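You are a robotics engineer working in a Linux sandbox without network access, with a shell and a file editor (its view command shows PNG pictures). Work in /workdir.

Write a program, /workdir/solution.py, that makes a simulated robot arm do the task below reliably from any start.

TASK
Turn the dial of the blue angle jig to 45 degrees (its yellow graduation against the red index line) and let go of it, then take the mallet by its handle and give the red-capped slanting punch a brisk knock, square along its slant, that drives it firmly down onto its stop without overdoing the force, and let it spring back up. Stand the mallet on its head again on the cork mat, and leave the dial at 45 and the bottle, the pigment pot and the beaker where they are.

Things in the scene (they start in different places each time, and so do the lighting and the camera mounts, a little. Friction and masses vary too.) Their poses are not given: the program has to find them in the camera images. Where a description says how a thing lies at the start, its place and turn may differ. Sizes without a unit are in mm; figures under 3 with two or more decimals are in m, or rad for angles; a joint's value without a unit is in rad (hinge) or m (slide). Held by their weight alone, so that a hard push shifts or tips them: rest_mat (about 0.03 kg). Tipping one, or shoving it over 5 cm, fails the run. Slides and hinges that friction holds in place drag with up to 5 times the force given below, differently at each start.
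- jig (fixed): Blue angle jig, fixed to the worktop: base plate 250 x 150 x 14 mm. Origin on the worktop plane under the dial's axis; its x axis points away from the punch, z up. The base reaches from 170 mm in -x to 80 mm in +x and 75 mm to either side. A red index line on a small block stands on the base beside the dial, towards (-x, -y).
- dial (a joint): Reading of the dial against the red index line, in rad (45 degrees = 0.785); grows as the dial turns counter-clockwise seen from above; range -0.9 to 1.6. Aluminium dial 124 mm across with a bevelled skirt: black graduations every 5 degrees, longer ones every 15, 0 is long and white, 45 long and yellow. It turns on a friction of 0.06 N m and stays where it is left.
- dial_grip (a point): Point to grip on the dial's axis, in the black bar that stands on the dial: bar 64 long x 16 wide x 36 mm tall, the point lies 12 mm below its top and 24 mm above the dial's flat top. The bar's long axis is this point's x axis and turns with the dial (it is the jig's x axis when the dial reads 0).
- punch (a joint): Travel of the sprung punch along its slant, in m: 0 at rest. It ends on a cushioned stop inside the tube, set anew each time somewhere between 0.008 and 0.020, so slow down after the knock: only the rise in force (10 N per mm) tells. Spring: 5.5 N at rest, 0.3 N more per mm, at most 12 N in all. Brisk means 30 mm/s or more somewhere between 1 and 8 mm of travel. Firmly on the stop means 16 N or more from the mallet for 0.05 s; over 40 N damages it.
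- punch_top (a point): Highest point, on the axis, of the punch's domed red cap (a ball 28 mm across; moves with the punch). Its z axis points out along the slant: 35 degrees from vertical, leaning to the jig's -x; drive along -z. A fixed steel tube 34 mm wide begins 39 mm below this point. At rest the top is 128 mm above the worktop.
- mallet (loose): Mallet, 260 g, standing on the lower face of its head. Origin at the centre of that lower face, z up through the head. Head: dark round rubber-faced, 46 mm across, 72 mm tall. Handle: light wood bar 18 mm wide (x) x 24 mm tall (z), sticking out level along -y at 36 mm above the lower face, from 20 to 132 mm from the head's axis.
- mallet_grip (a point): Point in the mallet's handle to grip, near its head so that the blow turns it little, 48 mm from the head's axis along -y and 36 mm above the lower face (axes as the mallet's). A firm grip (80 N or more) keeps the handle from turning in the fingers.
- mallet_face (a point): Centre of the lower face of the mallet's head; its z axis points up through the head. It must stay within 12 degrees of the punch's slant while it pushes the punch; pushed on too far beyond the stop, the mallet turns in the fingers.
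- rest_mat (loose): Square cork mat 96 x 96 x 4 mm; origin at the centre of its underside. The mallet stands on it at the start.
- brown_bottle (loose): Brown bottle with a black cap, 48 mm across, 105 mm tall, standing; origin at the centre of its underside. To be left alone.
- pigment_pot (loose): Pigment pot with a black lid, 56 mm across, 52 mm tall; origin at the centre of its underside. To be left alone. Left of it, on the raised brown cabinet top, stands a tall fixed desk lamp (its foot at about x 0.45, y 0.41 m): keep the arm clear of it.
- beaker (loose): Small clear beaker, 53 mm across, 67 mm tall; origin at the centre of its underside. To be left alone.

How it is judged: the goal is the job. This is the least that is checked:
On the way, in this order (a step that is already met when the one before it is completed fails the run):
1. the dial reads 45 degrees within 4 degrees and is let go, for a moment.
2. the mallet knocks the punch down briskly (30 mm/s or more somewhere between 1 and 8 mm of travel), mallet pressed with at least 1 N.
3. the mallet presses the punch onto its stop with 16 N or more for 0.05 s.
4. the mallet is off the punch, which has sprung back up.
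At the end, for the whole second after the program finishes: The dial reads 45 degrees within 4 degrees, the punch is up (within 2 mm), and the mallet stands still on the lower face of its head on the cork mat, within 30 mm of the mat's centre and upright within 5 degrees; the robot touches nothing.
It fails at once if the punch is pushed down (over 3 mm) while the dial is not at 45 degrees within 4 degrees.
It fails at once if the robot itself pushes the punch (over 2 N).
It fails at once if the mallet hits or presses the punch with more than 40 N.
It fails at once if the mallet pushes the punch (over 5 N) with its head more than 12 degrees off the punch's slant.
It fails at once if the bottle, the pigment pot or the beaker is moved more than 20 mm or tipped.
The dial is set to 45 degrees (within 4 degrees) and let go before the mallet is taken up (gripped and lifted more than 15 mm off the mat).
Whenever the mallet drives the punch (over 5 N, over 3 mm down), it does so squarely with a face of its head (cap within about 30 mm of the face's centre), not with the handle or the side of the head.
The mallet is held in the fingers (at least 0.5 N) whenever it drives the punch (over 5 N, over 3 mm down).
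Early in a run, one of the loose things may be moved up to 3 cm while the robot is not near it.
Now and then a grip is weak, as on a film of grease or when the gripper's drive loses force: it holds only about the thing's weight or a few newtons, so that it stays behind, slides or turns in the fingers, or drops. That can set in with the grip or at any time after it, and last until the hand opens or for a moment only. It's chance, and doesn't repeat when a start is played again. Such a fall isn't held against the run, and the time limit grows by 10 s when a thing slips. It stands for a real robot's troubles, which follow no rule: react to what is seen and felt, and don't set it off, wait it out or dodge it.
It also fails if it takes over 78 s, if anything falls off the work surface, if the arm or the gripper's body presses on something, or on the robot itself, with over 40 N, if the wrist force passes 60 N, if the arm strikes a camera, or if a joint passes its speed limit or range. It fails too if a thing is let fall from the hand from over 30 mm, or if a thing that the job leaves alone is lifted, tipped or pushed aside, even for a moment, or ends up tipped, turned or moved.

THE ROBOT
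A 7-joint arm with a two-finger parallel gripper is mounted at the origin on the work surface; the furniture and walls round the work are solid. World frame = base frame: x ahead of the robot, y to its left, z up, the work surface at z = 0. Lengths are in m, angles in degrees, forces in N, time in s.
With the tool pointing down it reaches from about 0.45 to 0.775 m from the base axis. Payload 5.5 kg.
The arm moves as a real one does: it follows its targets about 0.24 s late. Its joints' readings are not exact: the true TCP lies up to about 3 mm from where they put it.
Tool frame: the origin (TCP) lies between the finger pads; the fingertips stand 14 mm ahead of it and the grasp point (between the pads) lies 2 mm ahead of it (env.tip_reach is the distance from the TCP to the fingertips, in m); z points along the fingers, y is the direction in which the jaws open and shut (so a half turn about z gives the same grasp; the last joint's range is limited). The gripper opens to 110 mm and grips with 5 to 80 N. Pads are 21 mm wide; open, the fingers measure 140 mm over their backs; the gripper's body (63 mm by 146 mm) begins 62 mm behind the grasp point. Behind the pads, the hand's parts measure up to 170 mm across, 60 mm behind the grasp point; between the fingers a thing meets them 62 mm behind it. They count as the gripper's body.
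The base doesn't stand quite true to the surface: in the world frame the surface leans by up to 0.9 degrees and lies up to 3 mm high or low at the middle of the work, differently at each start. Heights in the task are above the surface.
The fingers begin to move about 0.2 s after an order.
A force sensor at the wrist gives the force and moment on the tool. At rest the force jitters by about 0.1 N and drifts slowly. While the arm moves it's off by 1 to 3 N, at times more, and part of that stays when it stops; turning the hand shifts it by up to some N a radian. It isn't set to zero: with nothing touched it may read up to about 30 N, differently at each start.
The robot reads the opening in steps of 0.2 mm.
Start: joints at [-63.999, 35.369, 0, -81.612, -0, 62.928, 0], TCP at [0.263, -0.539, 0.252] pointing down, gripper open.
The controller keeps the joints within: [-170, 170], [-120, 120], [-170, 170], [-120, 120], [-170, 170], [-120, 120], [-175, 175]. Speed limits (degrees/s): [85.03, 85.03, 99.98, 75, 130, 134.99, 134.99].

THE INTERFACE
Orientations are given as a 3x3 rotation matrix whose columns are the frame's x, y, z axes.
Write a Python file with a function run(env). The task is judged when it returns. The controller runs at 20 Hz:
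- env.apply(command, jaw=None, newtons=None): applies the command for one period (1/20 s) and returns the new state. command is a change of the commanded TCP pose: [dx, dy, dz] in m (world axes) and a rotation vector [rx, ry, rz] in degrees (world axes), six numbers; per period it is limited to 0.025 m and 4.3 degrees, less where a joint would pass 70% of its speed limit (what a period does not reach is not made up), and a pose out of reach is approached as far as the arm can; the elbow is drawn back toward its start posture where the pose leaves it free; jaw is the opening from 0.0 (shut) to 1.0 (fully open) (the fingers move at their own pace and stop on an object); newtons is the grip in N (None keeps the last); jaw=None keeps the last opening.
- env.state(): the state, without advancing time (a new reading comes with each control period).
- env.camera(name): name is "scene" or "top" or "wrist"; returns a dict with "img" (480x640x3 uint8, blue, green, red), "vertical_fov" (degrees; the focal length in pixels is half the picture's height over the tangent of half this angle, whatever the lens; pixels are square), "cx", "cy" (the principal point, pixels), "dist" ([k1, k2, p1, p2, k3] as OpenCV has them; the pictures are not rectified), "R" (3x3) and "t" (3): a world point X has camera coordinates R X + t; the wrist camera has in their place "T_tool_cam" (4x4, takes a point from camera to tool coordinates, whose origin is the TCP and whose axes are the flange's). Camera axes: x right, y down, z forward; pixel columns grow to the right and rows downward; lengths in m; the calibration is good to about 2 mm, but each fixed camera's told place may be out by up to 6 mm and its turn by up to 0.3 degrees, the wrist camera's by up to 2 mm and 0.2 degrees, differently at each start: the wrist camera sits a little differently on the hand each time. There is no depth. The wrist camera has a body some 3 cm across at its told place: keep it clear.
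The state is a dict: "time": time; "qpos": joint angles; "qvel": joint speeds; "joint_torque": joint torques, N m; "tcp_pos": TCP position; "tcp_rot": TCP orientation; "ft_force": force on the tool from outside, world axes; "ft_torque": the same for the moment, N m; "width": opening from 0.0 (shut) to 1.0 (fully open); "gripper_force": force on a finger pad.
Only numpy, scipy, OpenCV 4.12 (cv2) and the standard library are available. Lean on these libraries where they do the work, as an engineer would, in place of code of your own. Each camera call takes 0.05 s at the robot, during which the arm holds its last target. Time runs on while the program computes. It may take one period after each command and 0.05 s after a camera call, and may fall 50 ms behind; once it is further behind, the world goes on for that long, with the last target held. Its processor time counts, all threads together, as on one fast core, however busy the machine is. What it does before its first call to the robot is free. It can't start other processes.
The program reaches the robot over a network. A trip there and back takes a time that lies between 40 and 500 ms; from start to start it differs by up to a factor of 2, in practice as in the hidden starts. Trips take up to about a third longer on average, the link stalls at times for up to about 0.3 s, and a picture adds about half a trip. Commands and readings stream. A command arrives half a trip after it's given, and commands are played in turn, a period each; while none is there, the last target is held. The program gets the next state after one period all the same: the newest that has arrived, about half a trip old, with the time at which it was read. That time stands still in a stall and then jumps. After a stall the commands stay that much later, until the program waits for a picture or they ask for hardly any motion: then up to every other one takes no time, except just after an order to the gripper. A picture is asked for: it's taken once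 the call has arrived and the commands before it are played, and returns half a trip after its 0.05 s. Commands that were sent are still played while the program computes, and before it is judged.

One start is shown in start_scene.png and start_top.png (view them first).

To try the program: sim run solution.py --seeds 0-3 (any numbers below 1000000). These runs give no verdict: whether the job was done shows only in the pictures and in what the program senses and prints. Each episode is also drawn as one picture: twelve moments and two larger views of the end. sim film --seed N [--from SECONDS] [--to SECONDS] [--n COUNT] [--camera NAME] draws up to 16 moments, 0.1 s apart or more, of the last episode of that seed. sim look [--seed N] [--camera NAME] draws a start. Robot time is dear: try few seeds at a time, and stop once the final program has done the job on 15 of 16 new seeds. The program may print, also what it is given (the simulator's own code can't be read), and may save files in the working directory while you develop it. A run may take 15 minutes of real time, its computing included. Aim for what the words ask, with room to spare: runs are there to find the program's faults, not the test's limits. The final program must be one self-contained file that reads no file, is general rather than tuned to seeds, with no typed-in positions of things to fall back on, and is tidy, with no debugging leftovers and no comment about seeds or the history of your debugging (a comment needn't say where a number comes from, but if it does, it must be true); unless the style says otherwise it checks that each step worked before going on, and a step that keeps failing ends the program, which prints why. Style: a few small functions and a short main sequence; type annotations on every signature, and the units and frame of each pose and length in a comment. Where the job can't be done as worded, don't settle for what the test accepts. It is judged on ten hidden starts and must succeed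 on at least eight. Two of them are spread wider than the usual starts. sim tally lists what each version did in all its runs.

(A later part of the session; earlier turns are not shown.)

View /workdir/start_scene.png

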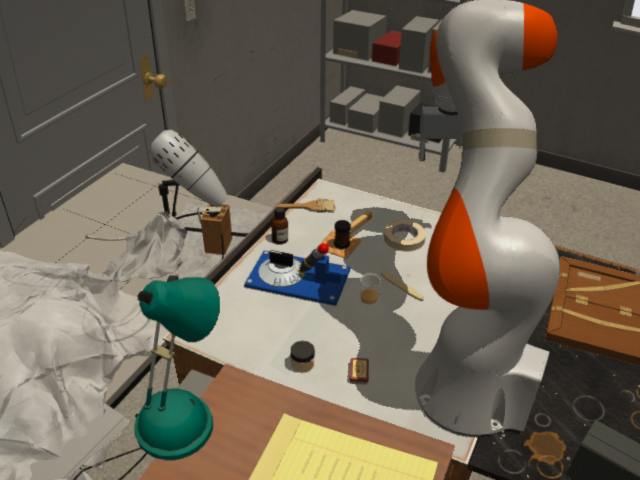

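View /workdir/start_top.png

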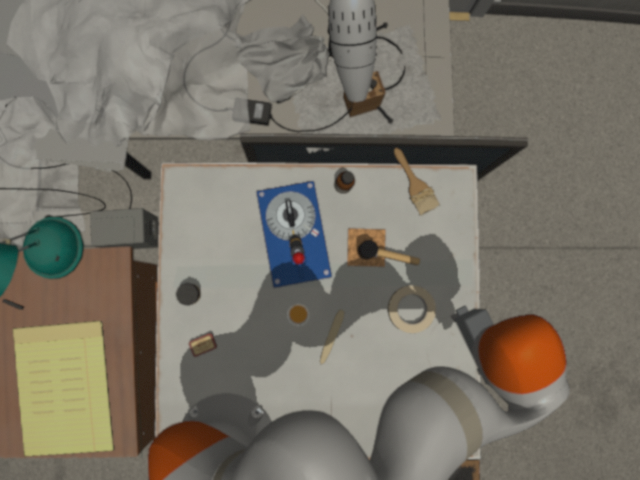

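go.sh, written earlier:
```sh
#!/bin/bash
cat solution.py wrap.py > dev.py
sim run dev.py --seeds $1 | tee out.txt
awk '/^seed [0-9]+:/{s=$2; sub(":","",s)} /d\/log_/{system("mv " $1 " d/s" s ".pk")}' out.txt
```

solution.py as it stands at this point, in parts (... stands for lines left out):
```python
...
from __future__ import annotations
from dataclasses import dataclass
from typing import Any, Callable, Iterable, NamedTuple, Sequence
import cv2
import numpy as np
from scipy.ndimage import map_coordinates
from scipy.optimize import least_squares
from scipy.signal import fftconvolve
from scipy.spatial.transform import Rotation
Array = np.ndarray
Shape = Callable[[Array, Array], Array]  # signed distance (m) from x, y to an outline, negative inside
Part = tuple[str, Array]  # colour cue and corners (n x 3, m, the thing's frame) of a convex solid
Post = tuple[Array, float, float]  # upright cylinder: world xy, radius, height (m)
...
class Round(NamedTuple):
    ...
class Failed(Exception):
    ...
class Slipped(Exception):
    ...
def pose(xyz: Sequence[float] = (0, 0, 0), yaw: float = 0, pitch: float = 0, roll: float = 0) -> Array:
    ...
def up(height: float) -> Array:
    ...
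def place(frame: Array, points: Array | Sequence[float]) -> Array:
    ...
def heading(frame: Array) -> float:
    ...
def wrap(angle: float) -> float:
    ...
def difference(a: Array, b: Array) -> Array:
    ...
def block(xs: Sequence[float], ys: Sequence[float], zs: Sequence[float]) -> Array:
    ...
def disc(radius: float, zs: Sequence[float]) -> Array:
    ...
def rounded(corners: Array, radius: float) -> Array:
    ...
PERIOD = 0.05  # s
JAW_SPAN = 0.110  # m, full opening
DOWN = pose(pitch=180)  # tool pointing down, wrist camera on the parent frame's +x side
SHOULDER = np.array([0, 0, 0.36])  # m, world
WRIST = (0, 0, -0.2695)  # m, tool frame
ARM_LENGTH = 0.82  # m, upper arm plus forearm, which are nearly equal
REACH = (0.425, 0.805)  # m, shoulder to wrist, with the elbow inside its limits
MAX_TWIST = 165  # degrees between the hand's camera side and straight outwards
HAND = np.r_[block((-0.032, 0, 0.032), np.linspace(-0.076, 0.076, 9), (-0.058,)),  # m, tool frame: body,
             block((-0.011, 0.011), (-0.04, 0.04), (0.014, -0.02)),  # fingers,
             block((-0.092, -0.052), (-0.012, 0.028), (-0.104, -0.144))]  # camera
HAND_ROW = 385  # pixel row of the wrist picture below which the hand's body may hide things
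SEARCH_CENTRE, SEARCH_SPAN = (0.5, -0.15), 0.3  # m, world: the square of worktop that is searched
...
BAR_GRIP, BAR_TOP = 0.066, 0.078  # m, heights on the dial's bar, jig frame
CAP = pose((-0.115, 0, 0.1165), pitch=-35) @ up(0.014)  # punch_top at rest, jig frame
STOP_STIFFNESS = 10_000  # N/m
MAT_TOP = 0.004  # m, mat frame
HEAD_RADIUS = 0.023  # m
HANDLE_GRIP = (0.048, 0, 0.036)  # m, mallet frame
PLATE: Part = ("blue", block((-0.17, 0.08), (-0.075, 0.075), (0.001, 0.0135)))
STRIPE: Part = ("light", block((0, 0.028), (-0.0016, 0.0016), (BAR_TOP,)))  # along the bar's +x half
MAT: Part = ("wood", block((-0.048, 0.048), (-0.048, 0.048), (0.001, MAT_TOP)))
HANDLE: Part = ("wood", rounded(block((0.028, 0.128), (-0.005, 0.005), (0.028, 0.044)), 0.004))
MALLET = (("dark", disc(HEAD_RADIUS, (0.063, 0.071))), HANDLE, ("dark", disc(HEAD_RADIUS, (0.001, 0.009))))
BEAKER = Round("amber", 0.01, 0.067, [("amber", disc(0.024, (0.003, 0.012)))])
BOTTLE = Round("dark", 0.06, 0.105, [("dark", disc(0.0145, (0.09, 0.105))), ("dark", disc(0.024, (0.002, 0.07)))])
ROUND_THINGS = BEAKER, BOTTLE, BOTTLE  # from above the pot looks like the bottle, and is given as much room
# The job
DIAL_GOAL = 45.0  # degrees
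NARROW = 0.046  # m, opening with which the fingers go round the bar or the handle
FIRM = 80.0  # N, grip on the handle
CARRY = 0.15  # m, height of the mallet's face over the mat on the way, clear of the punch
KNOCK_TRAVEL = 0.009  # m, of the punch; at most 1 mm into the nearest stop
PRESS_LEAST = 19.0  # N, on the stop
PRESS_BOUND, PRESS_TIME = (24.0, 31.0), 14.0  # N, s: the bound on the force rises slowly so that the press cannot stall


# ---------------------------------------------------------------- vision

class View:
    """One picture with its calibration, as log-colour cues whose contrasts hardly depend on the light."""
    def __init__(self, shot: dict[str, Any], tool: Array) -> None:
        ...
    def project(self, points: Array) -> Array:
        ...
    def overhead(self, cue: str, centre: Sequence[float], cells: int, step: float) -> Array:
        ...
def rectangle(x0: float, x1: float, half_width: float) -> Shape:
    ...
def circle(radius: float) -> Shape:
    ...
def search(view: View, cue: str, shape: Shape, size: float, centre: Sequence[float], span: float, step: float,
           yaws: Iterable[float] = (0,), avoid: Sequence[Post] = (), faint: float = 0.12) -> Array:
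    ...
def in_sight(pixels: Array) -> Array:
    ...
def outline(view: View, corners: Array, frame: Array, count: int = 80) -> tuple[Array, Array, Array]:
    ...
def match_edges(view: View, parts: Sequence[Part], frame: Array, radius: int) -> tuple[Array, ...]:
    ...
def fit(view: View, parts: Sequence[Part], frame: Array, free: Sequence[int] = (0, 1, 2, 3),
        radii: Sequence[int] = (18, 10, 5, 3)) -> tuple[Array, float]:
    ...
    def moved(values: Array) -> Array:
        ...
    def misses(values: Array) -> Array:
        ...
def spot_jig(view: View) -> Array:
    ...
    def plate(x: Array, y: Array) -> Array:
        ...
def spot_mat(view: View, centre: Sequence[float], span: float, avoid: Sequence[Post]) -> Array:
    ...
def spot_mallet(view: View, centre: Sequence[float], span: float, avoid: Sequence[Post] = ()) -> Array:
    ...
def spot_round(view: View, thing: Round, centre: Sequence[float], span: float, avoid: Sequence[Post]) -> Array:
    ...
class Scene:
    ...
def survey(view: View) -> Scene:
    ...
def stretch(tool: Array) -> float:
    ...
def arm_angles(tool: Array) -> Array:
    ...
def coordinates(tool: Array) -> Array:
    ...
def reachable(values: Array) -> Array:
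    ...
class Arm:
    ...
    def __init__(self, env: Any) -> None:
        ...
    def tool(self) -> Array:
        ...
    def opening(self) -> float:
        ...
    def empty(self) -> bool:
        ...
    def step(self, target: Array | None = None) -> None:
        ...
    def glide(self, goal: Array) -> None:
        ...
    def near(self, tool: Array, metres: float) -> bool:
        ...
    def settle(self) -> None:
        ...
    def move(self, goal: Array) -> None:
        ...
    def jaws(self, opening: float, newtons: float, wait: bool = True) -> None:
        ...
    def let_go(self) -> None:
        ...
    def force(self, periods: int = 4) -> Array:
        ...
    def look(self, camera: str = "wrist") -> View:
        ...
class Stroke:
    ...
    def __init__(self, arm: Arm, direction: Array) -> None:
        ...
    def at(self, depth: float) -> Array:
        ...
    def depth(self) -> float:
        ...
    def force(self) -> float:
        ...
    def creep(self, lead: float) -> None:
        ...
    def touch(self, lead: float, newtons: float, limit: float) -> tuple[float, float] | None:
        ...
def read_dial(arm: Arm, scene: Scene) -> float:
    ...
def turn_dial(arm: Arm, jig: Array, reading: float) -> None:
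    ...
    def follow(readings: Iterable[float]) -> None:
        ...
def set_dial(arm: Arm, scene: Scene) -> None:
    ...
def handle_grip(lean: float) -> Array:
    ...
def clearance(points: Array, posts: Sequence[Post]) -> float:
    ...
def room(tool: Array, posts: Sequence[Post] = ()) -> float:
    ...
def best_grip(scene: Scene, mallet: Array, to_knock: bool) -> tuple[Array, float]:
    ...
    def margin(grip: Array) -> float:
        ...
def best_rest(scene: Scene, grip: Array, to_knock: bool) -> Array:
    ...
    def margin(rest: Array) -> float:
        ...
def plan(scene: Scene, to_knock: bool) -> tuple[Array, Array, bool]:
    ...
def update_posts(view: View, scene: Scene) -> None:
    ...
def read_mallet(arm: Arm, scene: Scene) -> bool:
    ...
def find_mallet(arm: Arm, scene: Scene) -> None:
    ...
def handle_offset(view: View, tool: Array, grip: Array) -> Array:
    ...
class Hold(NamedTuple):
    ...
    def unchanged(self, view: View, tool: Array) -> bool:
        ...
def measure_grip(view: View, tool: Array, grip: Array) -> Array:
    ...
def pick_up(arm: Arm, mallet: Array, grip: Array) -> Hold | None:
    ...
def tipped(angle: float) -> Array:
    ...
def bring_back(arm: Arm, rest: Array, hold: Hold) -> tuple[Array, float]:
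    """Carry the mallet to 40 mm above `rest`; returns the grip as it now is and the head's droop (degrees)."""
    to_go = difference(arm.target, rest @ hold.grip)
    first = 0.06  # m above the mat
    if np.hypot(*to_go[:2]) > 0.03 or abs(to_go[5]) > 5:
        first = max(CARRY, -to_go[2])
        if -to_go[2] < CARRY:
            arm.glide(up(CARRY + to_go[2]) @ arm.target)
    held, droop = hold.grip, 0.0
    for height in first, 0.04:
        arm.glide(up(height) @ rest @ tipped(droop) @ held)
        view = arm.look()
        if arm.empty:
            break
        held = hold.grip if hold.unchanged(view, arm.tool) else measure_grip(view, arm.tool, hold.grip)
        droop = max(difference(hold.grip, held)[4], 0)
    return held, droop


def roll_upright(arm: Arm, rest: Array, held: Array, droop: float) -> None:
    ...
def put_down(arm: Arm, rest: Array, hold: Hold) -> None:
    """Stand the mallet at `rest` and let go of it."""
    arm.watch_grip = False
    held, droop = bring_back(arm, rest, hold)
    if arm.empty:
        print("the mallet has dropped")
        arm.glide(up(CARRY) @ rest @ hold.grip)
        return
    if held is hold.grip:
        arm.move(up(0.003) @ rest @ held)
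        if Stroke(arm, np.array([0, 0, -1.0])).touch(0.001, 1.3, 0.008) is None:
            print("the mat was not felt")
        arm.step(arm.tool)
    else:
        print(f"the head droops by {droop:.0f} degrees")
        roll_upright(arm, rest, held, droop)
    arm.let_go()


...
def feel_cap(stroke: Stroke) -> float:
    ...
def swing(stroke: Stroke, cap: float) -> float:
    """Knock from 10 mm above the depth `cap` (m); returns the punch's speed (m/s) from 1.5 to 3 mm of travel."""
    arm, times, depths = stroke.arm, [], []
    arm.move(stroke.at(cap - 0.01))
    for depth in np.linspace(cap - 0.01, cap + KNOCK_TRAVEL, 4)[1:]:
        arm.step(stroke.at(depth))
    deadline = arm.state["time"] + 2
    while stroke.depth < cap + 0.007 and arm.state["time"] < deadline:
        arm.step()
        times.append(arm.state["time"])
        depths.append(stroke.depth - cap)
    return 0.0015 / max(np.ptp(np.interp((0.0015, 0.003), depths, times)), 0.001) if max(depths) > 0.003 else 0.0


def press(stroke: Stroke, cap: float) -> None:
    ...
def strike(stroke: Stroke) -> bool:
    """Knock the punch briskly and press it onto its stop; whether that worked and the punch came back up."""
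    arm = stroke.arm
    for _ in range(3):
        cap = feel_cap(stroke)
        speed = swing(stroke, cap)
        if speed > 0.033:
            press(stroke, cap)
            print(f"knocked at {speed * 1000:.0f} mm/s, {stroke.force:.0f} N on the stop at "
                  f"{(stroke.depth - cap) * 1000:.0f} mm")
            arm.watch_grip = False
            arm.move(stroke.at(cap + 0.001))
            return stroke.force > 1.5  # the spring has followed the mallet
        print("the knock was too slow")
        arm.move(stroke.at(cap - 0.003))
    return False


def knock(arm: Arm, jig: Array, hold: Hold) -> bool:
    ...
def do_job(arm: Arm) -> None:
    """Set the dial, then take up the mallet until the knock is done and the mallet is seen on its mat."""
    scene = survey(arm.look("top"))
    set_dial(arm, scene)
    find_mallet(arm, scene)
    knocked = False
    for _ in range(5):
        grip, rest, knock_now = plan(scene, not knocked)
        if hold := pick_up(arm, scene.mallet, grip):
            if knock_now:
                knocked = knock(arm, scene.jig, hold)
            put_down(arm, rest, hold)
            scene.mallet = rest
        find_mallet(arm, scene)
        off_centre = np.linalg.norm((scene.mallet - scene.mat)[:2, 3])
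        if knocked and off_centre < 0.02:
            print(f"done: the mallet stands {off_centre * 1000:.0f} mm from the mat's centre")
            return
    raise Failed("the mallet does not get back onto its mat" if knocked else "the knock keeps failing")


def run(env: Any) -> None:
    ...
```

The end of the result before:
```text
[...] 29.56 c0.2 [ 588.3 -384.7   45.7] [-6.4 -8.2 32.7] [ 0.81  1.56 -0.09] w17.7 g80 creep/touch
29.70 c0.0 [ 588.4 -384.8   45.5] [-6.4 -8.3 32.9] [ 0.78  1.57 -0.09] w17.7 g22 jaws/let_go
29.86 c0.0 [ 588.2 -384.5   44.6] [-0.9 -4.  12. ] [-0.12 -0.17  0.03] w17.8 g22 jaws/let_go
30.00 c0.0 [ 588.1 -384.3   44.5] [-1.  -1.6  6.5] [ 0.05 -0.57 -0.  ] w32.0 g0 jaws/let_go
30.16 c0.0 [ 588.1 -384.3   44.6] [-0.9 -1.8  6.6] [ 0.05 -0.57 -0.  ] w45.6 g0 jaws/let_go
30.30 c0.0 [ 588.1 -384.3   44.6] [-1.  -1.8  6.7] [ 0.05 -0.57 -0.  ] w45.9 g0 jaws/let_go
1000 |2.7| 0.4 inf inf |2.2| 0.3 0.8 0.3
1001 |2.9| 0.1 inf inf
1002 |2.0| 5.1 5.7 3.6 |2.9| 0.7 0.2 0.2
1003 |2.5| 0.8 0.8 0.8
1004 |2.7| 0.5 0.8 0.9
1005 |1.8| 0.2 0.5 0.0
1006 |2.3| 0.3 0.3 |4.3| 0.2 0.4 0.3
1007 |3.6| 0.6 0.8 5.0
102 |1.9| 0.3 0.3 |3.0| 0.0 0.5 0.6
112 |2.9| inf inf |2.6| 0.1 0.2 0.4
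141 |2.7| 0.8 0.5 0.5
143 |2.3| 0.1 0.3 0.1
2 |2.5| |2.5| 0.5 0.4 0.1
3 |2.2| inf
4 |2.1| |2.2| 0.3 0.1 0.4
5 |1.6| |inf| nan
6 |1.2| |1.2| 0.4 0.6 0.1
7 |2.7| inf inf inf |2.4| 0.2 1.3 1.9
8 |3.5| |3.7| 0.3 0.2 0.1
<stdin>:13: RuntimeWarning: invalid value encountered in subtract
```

```bash
cd /workdir; python3 - <<'E'
s=open('solution.py').read()
def rep(a,b):
    global s
    assert s.count(a)==1,a
    s=s.replace(a,b)
rep('''        held = hold.grip if hold.unchanged(view, arm.tool) else measure_grip(view, arm.tool, hold.grip)
        droop = max(difference(hold.grip, held)[4], 0)
''','''        if held is not hold.grip or not hold.unchanged(view, arm.tool):
            held = measure_grip(view, arm.tool, hold.grip)
            droop = max(difference(hold.grip, held)[4], 0)
''')
rep("arm.move(up(0.003) @ rest @ held)","arm.move(up(0.004) @ rest @ held)")
rep("touch(0.001, 1.3, 0.008)","touch(0.001, 1.3, 0.009)")
open('solution.py','w').write(s)
E
python3 - <<'E'
from solution import *
import pickle,glob
np.set_printoptions(precision=0,suppress=True,linewidth=170)
T=lambda s:np.r_[np.c_[s['tcp_rot'],s['tcp_pos']],[[0,0,0,1]]]
for f in sorted(glob.glob('d/s1*.pk'))+['d/s7.pk']:
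    log,pics=pickle.load(open(f,'rb')); ts=[l[3]['time'] for l in log]; line=f[3:-3]
    for n,c,s in pics[1:]:
        w=log[np.searchsorted(ts,s['time'])-1][4]
        if n!='wrist': continue
        if 'pick_up' in w: g=handle_grip(np.degrees(np.arccos(-T(s)[2,2]))); line+=' |'
        elif 'put_down' in w:
            d=difference(g,measure_grip(View(c,T(s)),T(s),g)); line+=f' (x{d[0]*1e3:.0f} z{d[2]*1e3:.0f} a{d[4]:.0f})'
    print(line)
E
```

```text
1000 | (x3 z-5 a36) (x3 z-5 a36) | (x2 z-1 a-1) (x1 z-2 a-1)
1001 | (x2 z-3 a20) (x2 z-3 a20)
1002 | (x0 z-1 a7) (x-0 z-1 a7) | (x-0 z-4 a-1) (x-0 z-3 a-1)
1003 | (x2 z-2 a-2) (x2 z-2 a-1)
1004 | (x0 z-4 a-2) (x1 z-3 a-2)
1005 | (x2 z-2 a-1) (x2 z-1 a-1)
1006 | (x0 z-3 a-2) (x0 z-2 a-1) | (x4 z-3 a-1) (x4 z-3 a-1)
1007 | (x3 z-3 a-2) (x-3 z-2 a-1)
102 | (x0 z-2 a-1) (x0 z-2 a-1) | (x3 z-3 a-3) (x2 z-4 a-3)
112 | (x2 z-3 a23) (x2 z-3 a23) | (x2 z-2 a-0) (x2 z-2 a-0)
141 | (x1 z-4 a-3) (x1 z-4 a-2)
143 | (x2 z-2 a-2) (x2 z-3 a-2)
7 | (x2 z-1 a29) (x2 z-1 a29) | (x1 z-3 a-5) (x1 z-5 a-4)
```

```bash
cd /workdir; python3 - <<'E'
s=open('solution.py').read()
def rep(a,b):
    global s
    assert s.count(a)==1,a
    s=s.replace(a,b)
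rep("    arm, times, depths = stroke.arm, [], []\n    arm.move(stroke.at(cap - 0.01))\n","    arm = stroke.arm\n    arm.move(stroke.at(cap - 0.01))\n    times, travels = [arm.state[\"time\"]], [stroke.depth - cap]\n")
rep('''    deadline = arm.state["time"] + 2
    while stroke.depth < cap + 0.007 and arm.state["time"] < deadline:''','''    while travels[-1] < 0.007 and times[-1] < times[0] + 2:''')
rep("        depths.append(stroke.depth - cap)\n","        travels.append(stroke.depth - cap)\n")
rep("    return 0.0015 / max(np.ptp(np.interp((0.0015, 0.003), depths, times)), 0.001) if max(depths) > 0.003 else 0.0\n",
"    if travels[-1] < 0.003:\n        return 0.0\n    return 0.0015 / max(np.ptp(np.interp((0.0015, 0.003), travels, times)), 0.001)\n")
rep("PRESS_BOUND, PRESS_TIME = (24.0, 31.0), 14.0  # N, s: the bound on the force rises slowly so that the press cannot stall","PRESS_BOUND = (24.0, 31.0)  # N, at the start and at the end of PRESS_TIME: it rises so the press cannot stall\nPRESS_TIME = 14.0  # s")
rep('''        if knocked and off_centre < 0.02:''','''        if knocked and off_centre < 0.022:''')
open('solution.py','w').write(s)
import ast
t=ast.parse(s)
for n in ast.walk(t):
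    if isinstance(n,ast.FunctionDef):
        if n.returns is None or any(a.annotation is None and a.arg!='self' for a in n.args.args): print('untyped',n.name)
names=[n.id for n in ast.walk(t) if isinstance(n,ast.Name) and isinstance(n.ctx,ast.Load)]
for n in t.body:
    for k in ([n.name] if isinstance(n,(ast.FunctionDef,ast.ClassDef)) else [x.id for x in ast.walk(n) if isinstance(x,ast.Name) and isinstance(x.ctx,ast.Store)]):
        if k not in names: print('unused',k)
print([i+1 for i,l in enumerate(s.split('\n')) if len(l)>120], len(s.split('\n')))
E
sed -n 1,150p solution.py; sed -n '/^def do_job/,$p' solution.py
```

```bash
cd /workdir; sim run solution.py --seeds 2000-2007 | grep -v -e printed
```

```text
unused run
[] 842
"""Set the jig's dial to 45 degrees, knock the punch with the mallet, stand the mallet back.

Units are m, degrees, N and s. A pose is a 4x4 matrix, in the world (base) frame unless
its comment names another. Frames of the things:
  jig     on the worktop under the dial's axis, x away from the punch, z up
  mallet  centre of the head's lower face, x along the handle to its end, z through the head
  mat     centre of its underside, z up
A "grip" is the pose of the tool in the mallet's frame.

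The punch leans towards the base, too near for the elbow if the hand were square to the
mallet. So the hand leans towards the handle's end, and knocks with the handle pointing away.
"""
from __future__ import annotations

from dataclasses import dataclass
from typing import Any, Callable, Iterable, NamedTuple, Sequence

import cv2
import numpy as np
from scipy.ndimage import map_coordinates
from scipy.optimize import least_squares
from scipy.signal import fftconvolve
from scipy.spatial.transform import Rotation

Array = np.ndarray
Shape = Callable[[Array, Array], Array]  # signed distance (m) from x, y to an outline, negative inside
Part = tuple[str, Array]  # colour cue and corners (n x 3, m, the thing's frame) of a convex solid
Post = tuple[Array, float, float]  # upright cylinder: world xy, radius, height (m)

cv2.setNumThreads(1)


class Round(NamedTuple):
    """A round thing to be left alone."""
    cue: str
    level: float  # m, height at which the cue shows from above
    height: float  # m
    parts: Sequence[Part]


class Failed(Exception):
    """A step keeps failing; the message says why."""


class Slipped(Exception):
    """The mallet is no longer held as it was taken."""


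# ---------------------------------------------------------------- geometry

def pose(xyz: Sequence[float] = (0, 0, 0), yaw: float = 0, pitch: float = 0, roll: float = 0) -> Array:
    """Pose from a position (m) and turns about z, then y, then x (degrees)."""
    matrix = np.eye(4)
    matrix[:3, :3] = Rotation.from_euler("ZYX", [yaw, pitch, roll], degrees=True).as_matrix()
    matrix[:3, 3] = xyz
    return matrix


def up(height: float) -> Array:
    """Shift along z by `height` (m)."""
    return pose((0, 0, height))


def place(frame: Array, points: Array | Sequence[float]) -> Array:
    """Points given in `frame` (m), in the frame's parent."""
    return np.asarray(points) @ frame[:3, :3].T + frame[:3, 3]


def heading(frame: Array) -> float:
    """Direction of a frame's x axis seen from above (degrees)."""
    return float(np.degrees(np.arctan2(frame[1, 0], frame[0, 0])))


def wrap(angle: float) -> float:
    """The same angle within +-180 degrees."""
    return (angle + 180) % 360 - 180


def difference(a: Array, b: Array) -> Array:
    """Shift (m) and rotation vector (degrees) that take pose a to pose b, in their parent's axes."""
    turn = Rotation.from_matrix(b[:3, :3] @ a[:3, :3].T).as_rotvec(degrees=True)
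    return np.r_[b[:3, 3] - a[:3, 3], turn]


def block(xs: Sequence[float], ys: Sequence[float], zs: Sequence[float]) -> Array:
    """All points with the given coordinates (m)."""
    return np.array([(x, y, z) for x in xs for y in ys for z in zs])


def disc(radius: float, zs: Sequence[float]) -> Array:
    """Rim points of a cylinder on the z axis (m)."""
    return np.array([(radius * np.cos(a), radius * np.sin(a), z)
                     for a in np.radians(range(0, 360, 12)) for z in zs])


def rounded(corners: Array, radius: float) -> Array:
    """Points of a convex solid grown by `radius` (m) all round."""
    directions = np.array([d / np.linalg.norm(d) for d in block(*[(-1, 0, 1)] * 3) if d.any()])
    return (corners[:, None] + radius * directions).reshape(-1, 3)


# The robot
PERIOD = 0.05  # s
JAW_SPAN = 0.110  # m, full opening
DOWN = pose(pitch=180)  # tool pointing down, wrist camera on the parent frame's +x side
SHOULDER = np.array([0, 0, 0.36])  # m, world
WRIST = (0, 0, -0.2695)  # m, tool frame
ARM_LENGTH = 0.82  # m, upper arm plus forearm, which are nearly equal
REACH = (0.425, 0.805)  # m, shoulder to wrist, with the elbow inside its limits
MAX_TWIST = 165  # degrees between the hand's camera side and straight outwards
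HAND = np.r_[block((-0.032, 0, 0.032), np.linspace(-0.076, 0.076, 9), (-0.058,)),  # m, tool frame: body,
             block((-0.011, 0.011), (-0.04, 0.04), (0.014, -0.02)),  # fingers,
             block((-0.092, -0.052), (-0.012, 0.028), (-0.104, -0.144))]  # camera
HAND_ROW = 385  # pixel row of the wrist picture below which the hand's body may hide things
SEARCH_CENTRE, SEARCH_SPAN = (0.5, -0.15), 0.3  # m, world: the square of worktop that is searched

# The things
BAR_GRIP, BAR_TOP = 0.066, 0.078  # m, heights on the dial's bar, jig frame
CAP = pose((-0.115, 0, 0.1165), pitch=-35) @ up(0.014)  # punch_top at rest, jig frame
STOP_STIFFNESS = 10_000  # N/m
MAT_TOP = 0.004  # m, mat frame
HEAD_RADIUS = 0.023  # m
HANDLE_GRIP = (0.048, 0, 0.036)  # m, mallet frame
PLATE: Part = ("blue", block((-0.17, 0.08), (-0.075, 0.075), (0.001, 0.0135)))
STRIPE: Part = ("light", block((0, 0.028), (-0.0016, 0.0016), (BAR_TOP,)))  # along the bar's +x half
MAT: Part = ("wood", block((-0.048, 0.048), (-0.048, 0.048), (0.001, MAT_TOP)))
HANDLE: Part = ("wood", rounded(block((0.028, 0.128), (-0.005, 0.005), (0.028, 0.044)), 0.004))
MALLET = (("dark", disc(HEAD_RADIUS, (0.063, 0.071))), HANDLE, ("dark", disc(HEAD_RADIUS, (0.001, 0.009))))
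BEAKER = Round("amber", 0.01, 0.067, [("amber", disc(0.024, (0.003, 0.012)))])
BOTTLE = Round("dark", 0.06, 0.105, [("dark", disc(0.0145, (0.09, 0.105))), ("dark", disc(0.024, (0.002, 0.07)))])
ROUND_THINGS = BEAKER, BOTTLE, BOTTLE  # from above the pot looks like the bottle, and is given as much room

# The job
DIAL_GOAL = 45.0  # degrees
NARROW = 0.046  # m, opening with which the fingers go round the bar or the handle
FIRM = 80.0  # N, grip on the handle
CARRY = 0.15  # m, height of the mallet's face over the mat on the way, clear of the punch
KNOCK_TRAVEL = 0.009  # m, of the punch; at most 1 mm into the nearest stop
PRESS_LEAST = 19.0  # N, on the stop
PRESS_BOUND = (24.0, 31.0)  # N, at the start and at the end of PRESS_TIME: it rises so the press cannot stall
PRESS_TIME = 14.0  # s


# ---------------------------------------------------------------- vision

class View:
    """One picture with its calibration, as log-colour cues whose contrasts hardly depend on the light."""

    def __init__(self, shot: dict[str, Any], tool: Array) -> None:
        focal = shot["img"].shape[0] / 2 / np.tan(np.radians(shot["vertical_fov"] / 2))
def do_job(arm: Arm) -> None:
    """Set the dial, then take up the mallet until the knock is done and the mallet is seen on its mat."""
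    scene = survey(arm.look("top"))
    set_dial(arm, scene)
    find_mallet(arm, scene)
    knocked = False
    for _ in range(5):
        grip, rest, knock_now = plan(scene, not knocked)
        if hold := pick_up(arm, scene.mallet, grip):
            if knock_now:
                knocked = knock(arm, scene.jig, hold)
            put_down(arm, rest, hold)
            scene.mallet = rest
        find_mallet(arm, scene)
        off_centre = np.linalg.norm((scene.mallet - scene.mat)[:2, 3])
        if knocked and off_centre < 0.022:
            print(f"done: the mallet stands {off_centre * 1000:.0f} mm from the mat's centre")
            return
    raise Failed("the mallet does not get back onto its mat" if knocked else "the knock keeps failing")


def run(env: Any) -> None:
    """Entry point."""
    try:
        do_job(Arm(env))
    except Failed as failure:
        print(f"stopped: {failure}")
```

```text
seed 2000: ran (44.93 s, 1.39 s of it while the program computed)
  peaks (forces smoothed over 0.04 s; joint_speed as a share of its limit): {'wrist_N': 23.06, 'joint_speed': 0.46}
    dial at 45.0 degrees
    knocked at 48 mm/s, 24 N on the stop at 15 mm
    done: the mallet stands 14 mm from the mat's centre
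seed 2001: ran (43.11 s, 1.25 s of it while the program computed)
  peaks (forces smoothed over 0.04 s; joint_speed as a share of its limit): {'wrist_N': 24.18, 'joint_speed': 0.51}
    dial at 44.8 degrees
    knocked at 49 mm/s, 25 N on the stop at 21 mm
    done: the mallet stands 1 mm from the mat's centre
seed 2002: ran (43.63 s, 1.38 s of it while the program computed)
  peaks (forces smoothed over 0.04 s; joint_speed as a share of its limit): {'wrist_N': 22.27, 'joint_speed': 0.47}
    dial at 44.7 degrees
    knocked at 47 mm/s, 24 N on the stop at 13 mm
    done: the mallet stands 1 mm from the mat's centre
seed 2003: ran (49.53 s, 1.48 s of it while the program computed)
  peaks (forces smoothed over 0.04 s; joint_speed as a share of its limit): {'wrist_N': 23.92, 'joint_speed': 0.45}
    dial at 45.0 degrees
    knocked at 49 mm/s, 24 N on the stop at 21 mm
    done: the mallet stands 1 mm from the mat's centre
seed 2004: ran (44.47 s, 1.47 s of it while the program computed)
  peaks (forces smoothed over 0.04 s; joint_speed as a share of its limit): {'wrist_N': 22.13, 'joint_speed': 0.53}
    dial at 45.0 degrees
    knocked at 47 mm/s, 23 N on the stop at 15 mm
    done: the mallet stands 1 mm from the mat's centre
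seed 2005: ran (41.74 s, 1.54 s of it while the program computed)
  peaks (forces smoothed over 0.04 s; joint_speed as a share of its limit): {'wrist_N': 22.79, 'joint_speed': 0.56}
    dial at 45.1 degrees
    knocked at 47 mm/s, 24 N on the stop at 12 mm
    done: the mallet stands 0 mm from the mat's centre
seed 2006: ran (57.03 s, 2.72 s of it while the program computed)
  peaks (forces smoothed over 0.04 s; joint_speed as a share of its limit): {'wrist_N': 21.72, 'joint_speed': 0.55}
    dial at 44.9 degrees
    the grip gave way
    knocked at 49 mm/s, 23 N on the stop at 15 mm
    done: the mallet stands 1 mm from the mat's centre
seed 2007: ran (43.25 s, 1.23 s of it while the program computed)
  peaks (forces smoothed over 0.04 s; joint_speed as a share of its limit): {'wrist_N': 23.08, 'joint_speed': 0.48}
    dial at 44.8 degrees
    knocked at 50 mm/s, 24 N on the stop at 13 mm
    done: the mallet stands 15 mm from the mat's centre
seed 2000 drawn, picture: /workdir/pics/film_40_2000.png
seed 2001 drawn, picture: /workdir/pics/film_40_2001.png
seed 2002 drawn, picture: /workdir/pics/film_40_2002.png
seed 2003 drawn, picture: /workdir/pics/film_40_2003.png
seed 2004 drawn, picture: /workdir/pics/film_40_2004.png
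seed 2005 drawn, picture: /workdir/pics/film_40_2005.png
seed 2006 drawn, picture: /workdir/pics/film_40_2006.png
seed 2007 drawn, picture: /workdir/pics/film_40_2007.png
8 run
```

```bash
cd /workdir; sim run solution.py --seeds 2008-2015 | grep -v -e printed -e drawn; python3 - <<'E'
import cv2,numpy as np,glob
for k,r in enumerate((range(2000,2008),range(2008,2016))):
    t=[]
    for s in r:
        im=cv2.imread(sorted(glob.glob(f'pics/film_*_{s}.png'))[-1])
        a=cv2.resize(im[70:190,50:210],(320,240),interpolation=cv2.INTER_CUBIC); b=cv2.resize(im[520:640,950:1110],(320,240),interpolation=cv2.INTER_CUBIC)
        c=cv2.resize(im[675:,:600],(320,240),interpolation=cv2.INTER_AREA); d=im[785:1025,730:1050]
        cv2.putText(a,str(s),(4,20),0,.7,(0,255,255),2); t.append(np.vstack([np.hstack([a,b]),np.hstack([c,d])]))
    t.append(t[0]*0)
    cv2.imwrite(f'm{k}.png',np.vstack([np.hstack(t[i:i+3]) for i in (0,3,6)]))
E
```

View /workdir/m0.png

View /workdir/m1.png

```text
seed 2008: ran (43.47 s, 1.68 s of it while the program computed)
  peaks (forces smoothed over 0.04 s; joint_speed as a share of its limit): {'wrist_N': 23.34, 'joint_speed': 0.48}
    dial at 44.7 degrees
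    knocked at 46 mm/s, 24 N on the stop at 20 mm
    done: the mallet stands 1 mm from the mat's centre
seed 2009: ran (42.43 s, 1.57 s of it while the program computed)
  peaks (forces smoothed over 0.04 s; joint_speed as a share of its limit): {'wrist_N': 22.65, 'joint_speed': 0.62}
    dial at 44.7 degrees
    knocked at 47 mm/s, 24 N on the stop at 18 mm
    done: the mallet stands 0 mm from the mat's centre
seed 2010: ran (44.24 s, 1.28 s of it while the program computed)
  peaks (forces smoothed over 0.04 s; joint_speed as a share of its limit): {'wrist_N': 23.19, 'joint_speed': 0.54}
    dial at 45.0 degrees
    knocked at 45 mm/s, 24 N on the stop at 16 mm
    the head droops by 0 degrees
    done: the mallet stands 2 mm from the mat's centre
seed 2011: ran (44.27 s, 1.61 s of it while the program computed)
  peaks (forces smoothed over 0.04 s; joint_speed as a share of its limit): {'wrist_N': 20.97, 'joint_speed': 0.52}
    dial at 44.7 degrees
    knocked at 46 mm/s, 22 N on the stop at 12 mm
    done: the mallet stands 14 mm from the mat's centre
seed 2012: ran (41.2 s, 1.63 s of it while the program computed)
  peaks (forces smoothed over 0.04 s; joint_speed as a share of its limit): {'wrist_N': 22.6, 'joint_speed': 0.61}
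    dial at 45.0 degrees
    knocked at 49 mm/s, 23 N on the stop at 20 mm
    done: the mallet stands 1 mm from the mat's centre
seed 2013: ran (45.93 s, 1.69 s of it while the program computed)
  peaks (forces smoothed over 0.04 s; joint_speed as a share of its limit): {'wrist_N': 22.49, 'joint_speed': 0.49}
    dial at 44.9 degrees
    knocked at 44 mm/s, 24 N on the stop at 14 mm
    done: the mallet stands 0 mm from the mat's centre
seed 2014: ran (43.68 s, 1.48 s of it while the program computed)
  peaks (forces smoothed over 0.04 s; joint_speed as a share of its limit): {'wrist_N': 23.13, 'joint_speed': 0.49}
    dial at 45.1 degrees
    knocked at 49 mm/s, 24 N on the stop at 18 mm
    done: the mallet stands 0 mm from the mat's centre
seed 2015: ran (41.68 s, 1.25 s of it while the program computed)
  peaks (forces smoothed over 0.04 s; joint_speed as a share of its limit): {'wrist_N': 23.61, 'joint_speed': 0.49}
    dial at 45.0 degrees
    knocked at 48 mm/s, 25 N on the stop at 19 mm
    done: the mallet stands 1 mm from the mat's centre
8 run
```

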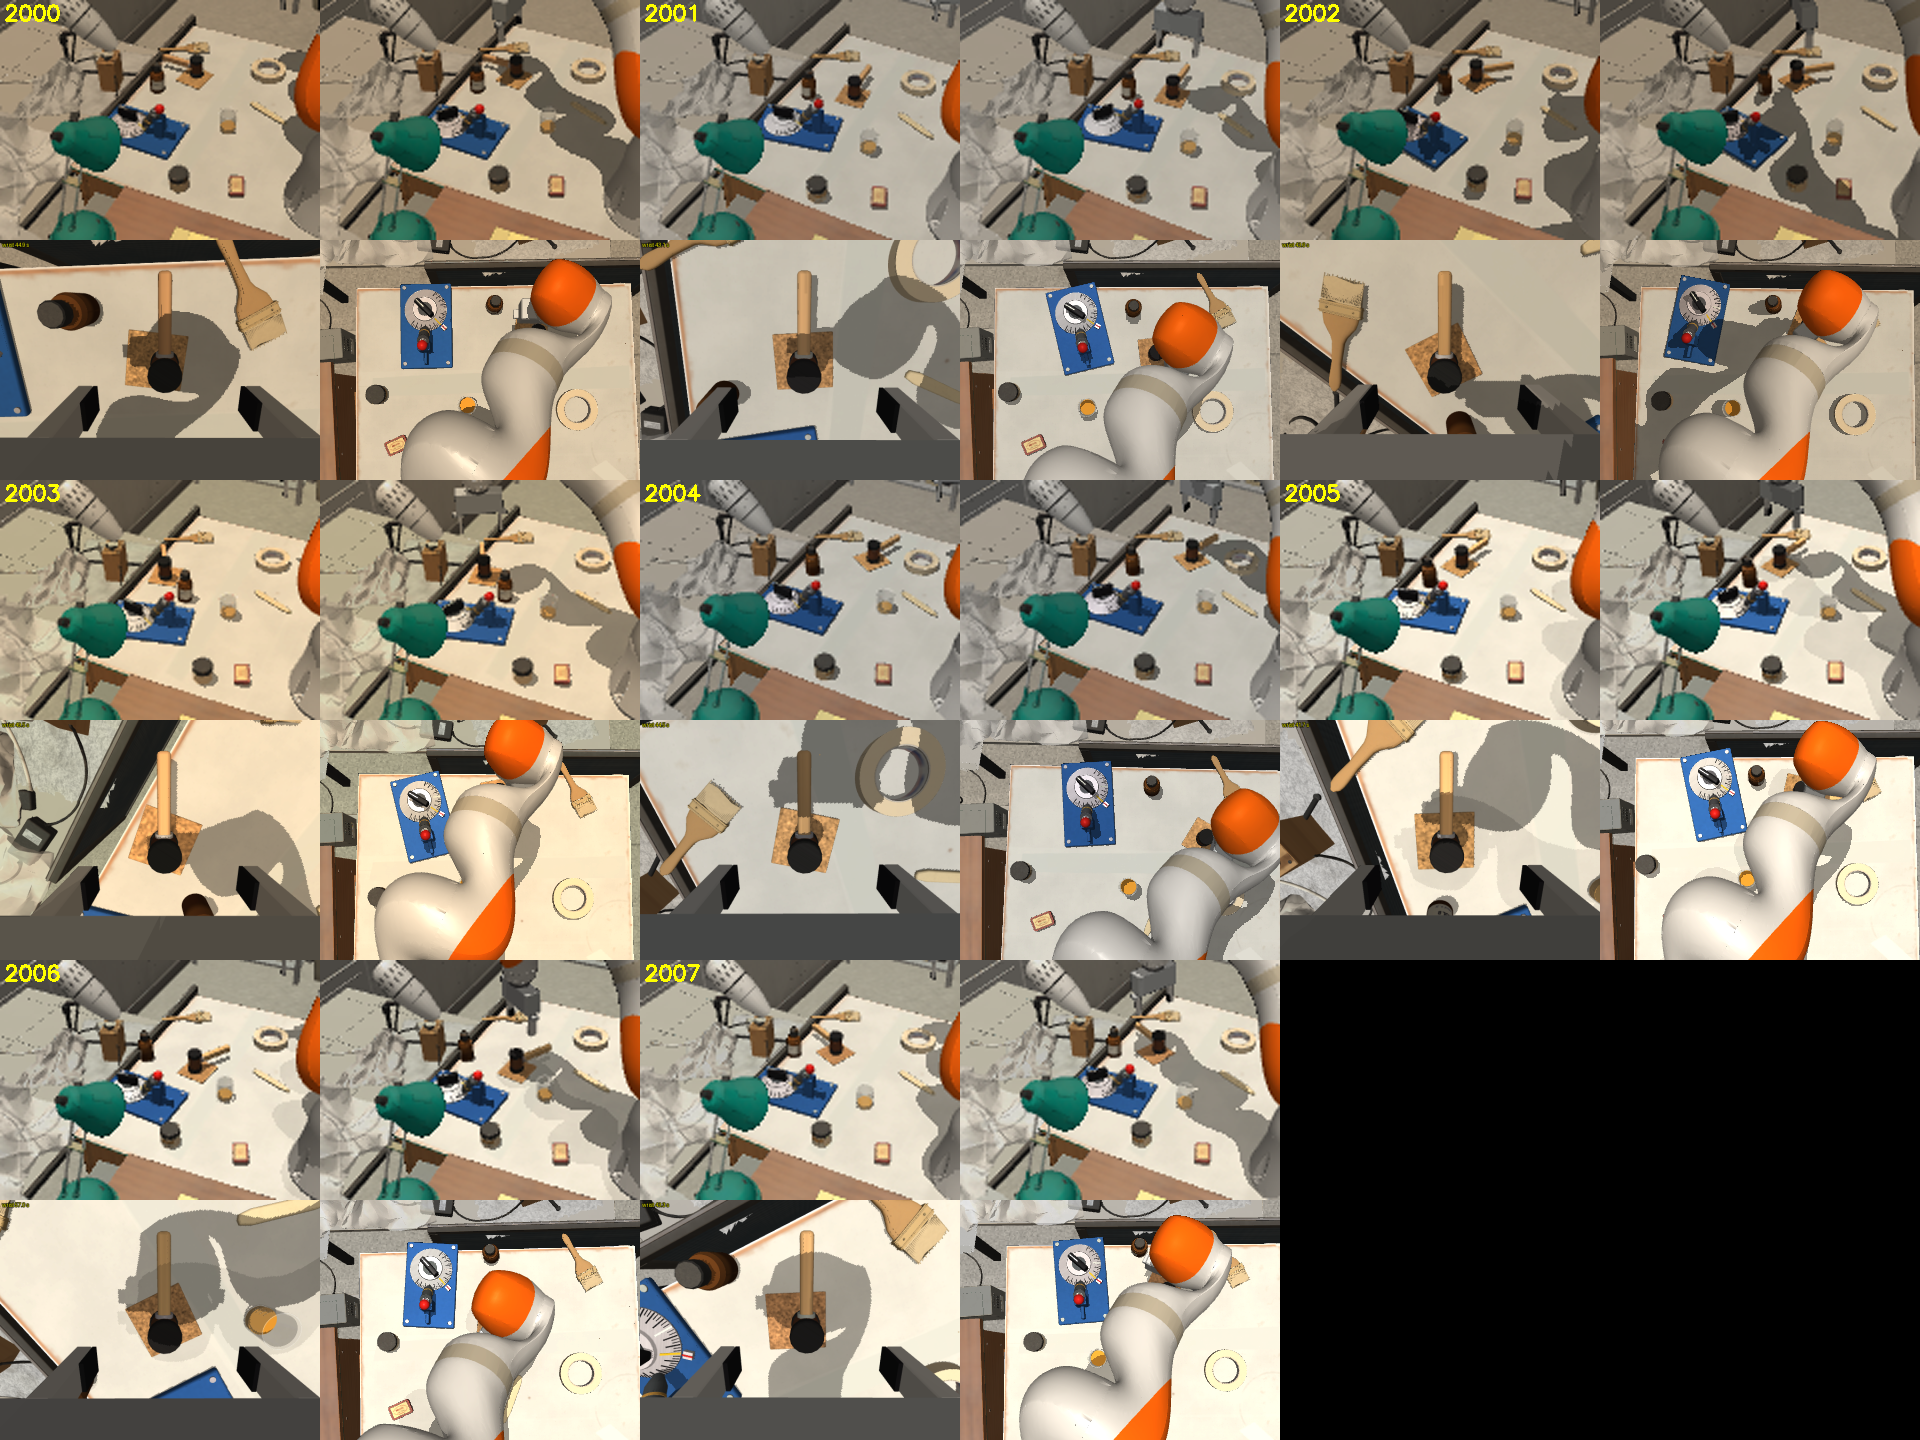

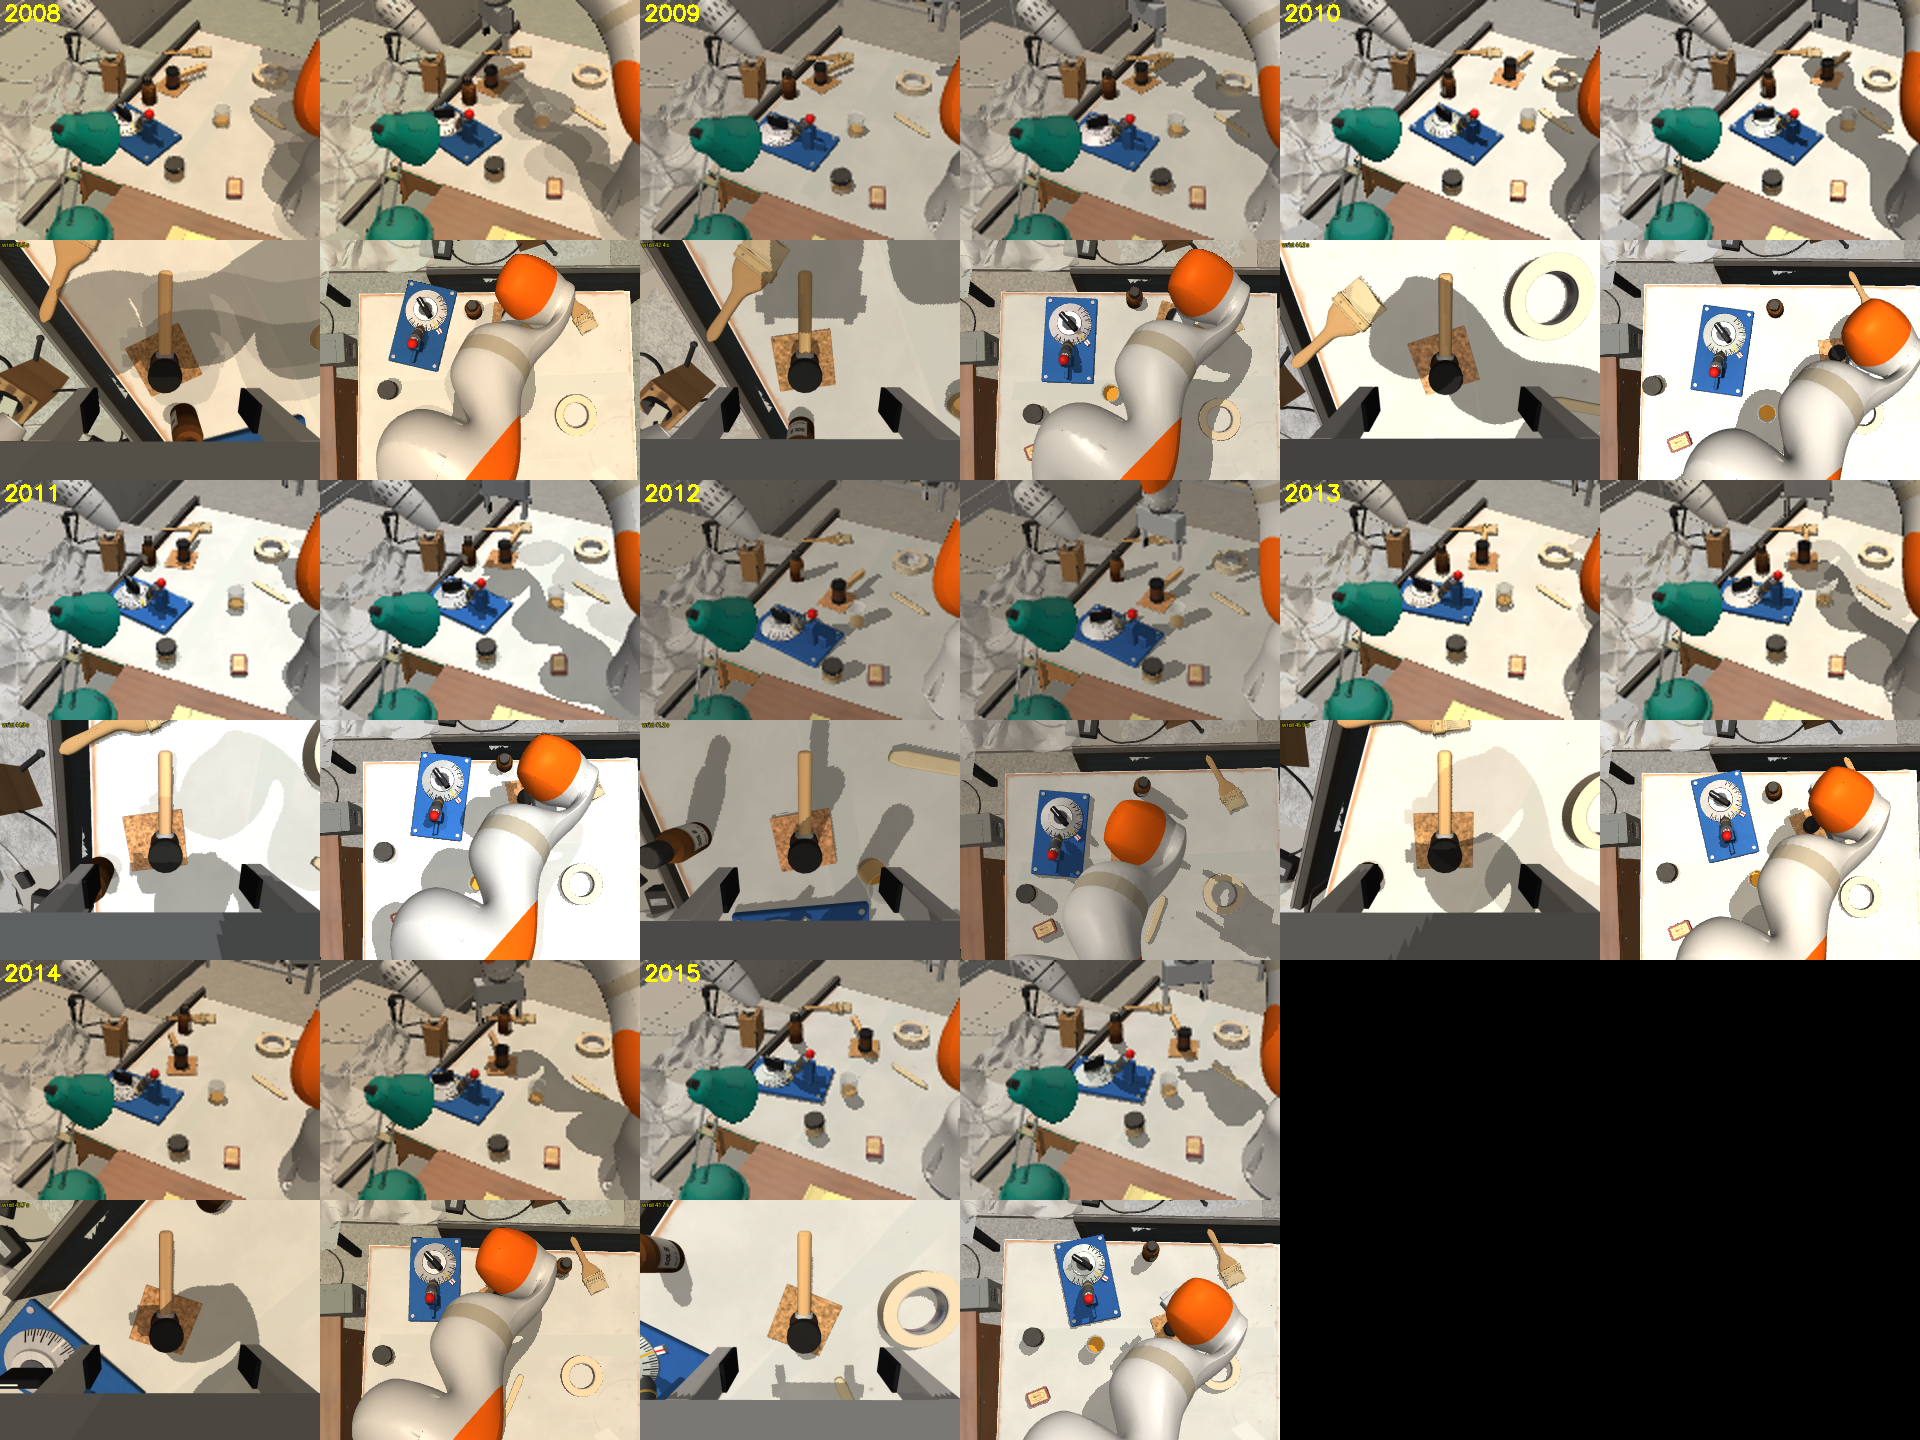

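```bash
cd /workdir; sim tally | tail -50; mkdir -p dev_files; mv probe.py tri.py vis.py fk.py reach.py t[1-6].py tr.py ph.py reg.py show.py wrap.py go.sh dev.py v1.py out.txt m*.png d tops dev_files/; rm -rf __pycache__; ls
```

```text
versions 1-4: 12 runs
version 5, dev.py: 1 runs, on seeds 112; peak wrist force 22 N, highest fall 0 mm, largest shift of a thing to be left alone 0 mm
version 6, dev.py: 1 runs, on seeds 7; peak wrist force 27 N, highest fall 0 mm, largest shift of a thing to be left alone 0 mm
version 7, dev.py: 1 runs, on seeds 3; peak wrist force 12 N, highest fall 92 mm, largest shift of a thing to be left alone 0 mm
version 8, dev.py: 8 runs, on seeds 1000-1007; peak wrist force 23 N, highest fall 2 mm, largest shift of a thing to be left alone 0 mm
version 9, dev.py: 3 runs, on seeds 1003,1005-1006; peak wrist force 25 N, highest fall 0 mm, largest shift of a thing to be left alone 0 mm
version 10, dev.py: 1 runs, on seeds 1000; peak wrist force 23 N, highest fall 0 mm, largest shift of a thing to be left alone 0 mm
version 11, dev.py: 1 runs, on seeds 1001; peak wrist force 23 N, highest fall 0 mm, largest shift of a thing to be left alone 0 mm
version 12, dev.py: 1 runs, on seeds 1000; peak wrist force 28 N, highest fall 0 mm, largest shift of a thing to be left alone 0 mm
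version 13, dev.py: 1 runs, on seeds 1001; peak wrist force 23 N, highest fall 0 mm, largest shift of a thing to be left alone 0 mm
version 14, dev.py: 1 runs, on seeds 1000; peak wrist force 23 N, highest fall 0 mm, largest shift of a thing to be left alone 0 mm
version 15, dev.py: 1 runs, on seeds 1002; peak wrist force 27 N, highest fall 0 mm, largest shift of a thing to be left alone 0 mm
version 16, solution.py as it stands: 16 runs, on seeds 2000-2015; peak wrist force 24 N, highest fall 0 mm, largest shift of a thing to be left alone 0 mm
dev_files
pics
solution.py
start_scene.png
start_top.png
```

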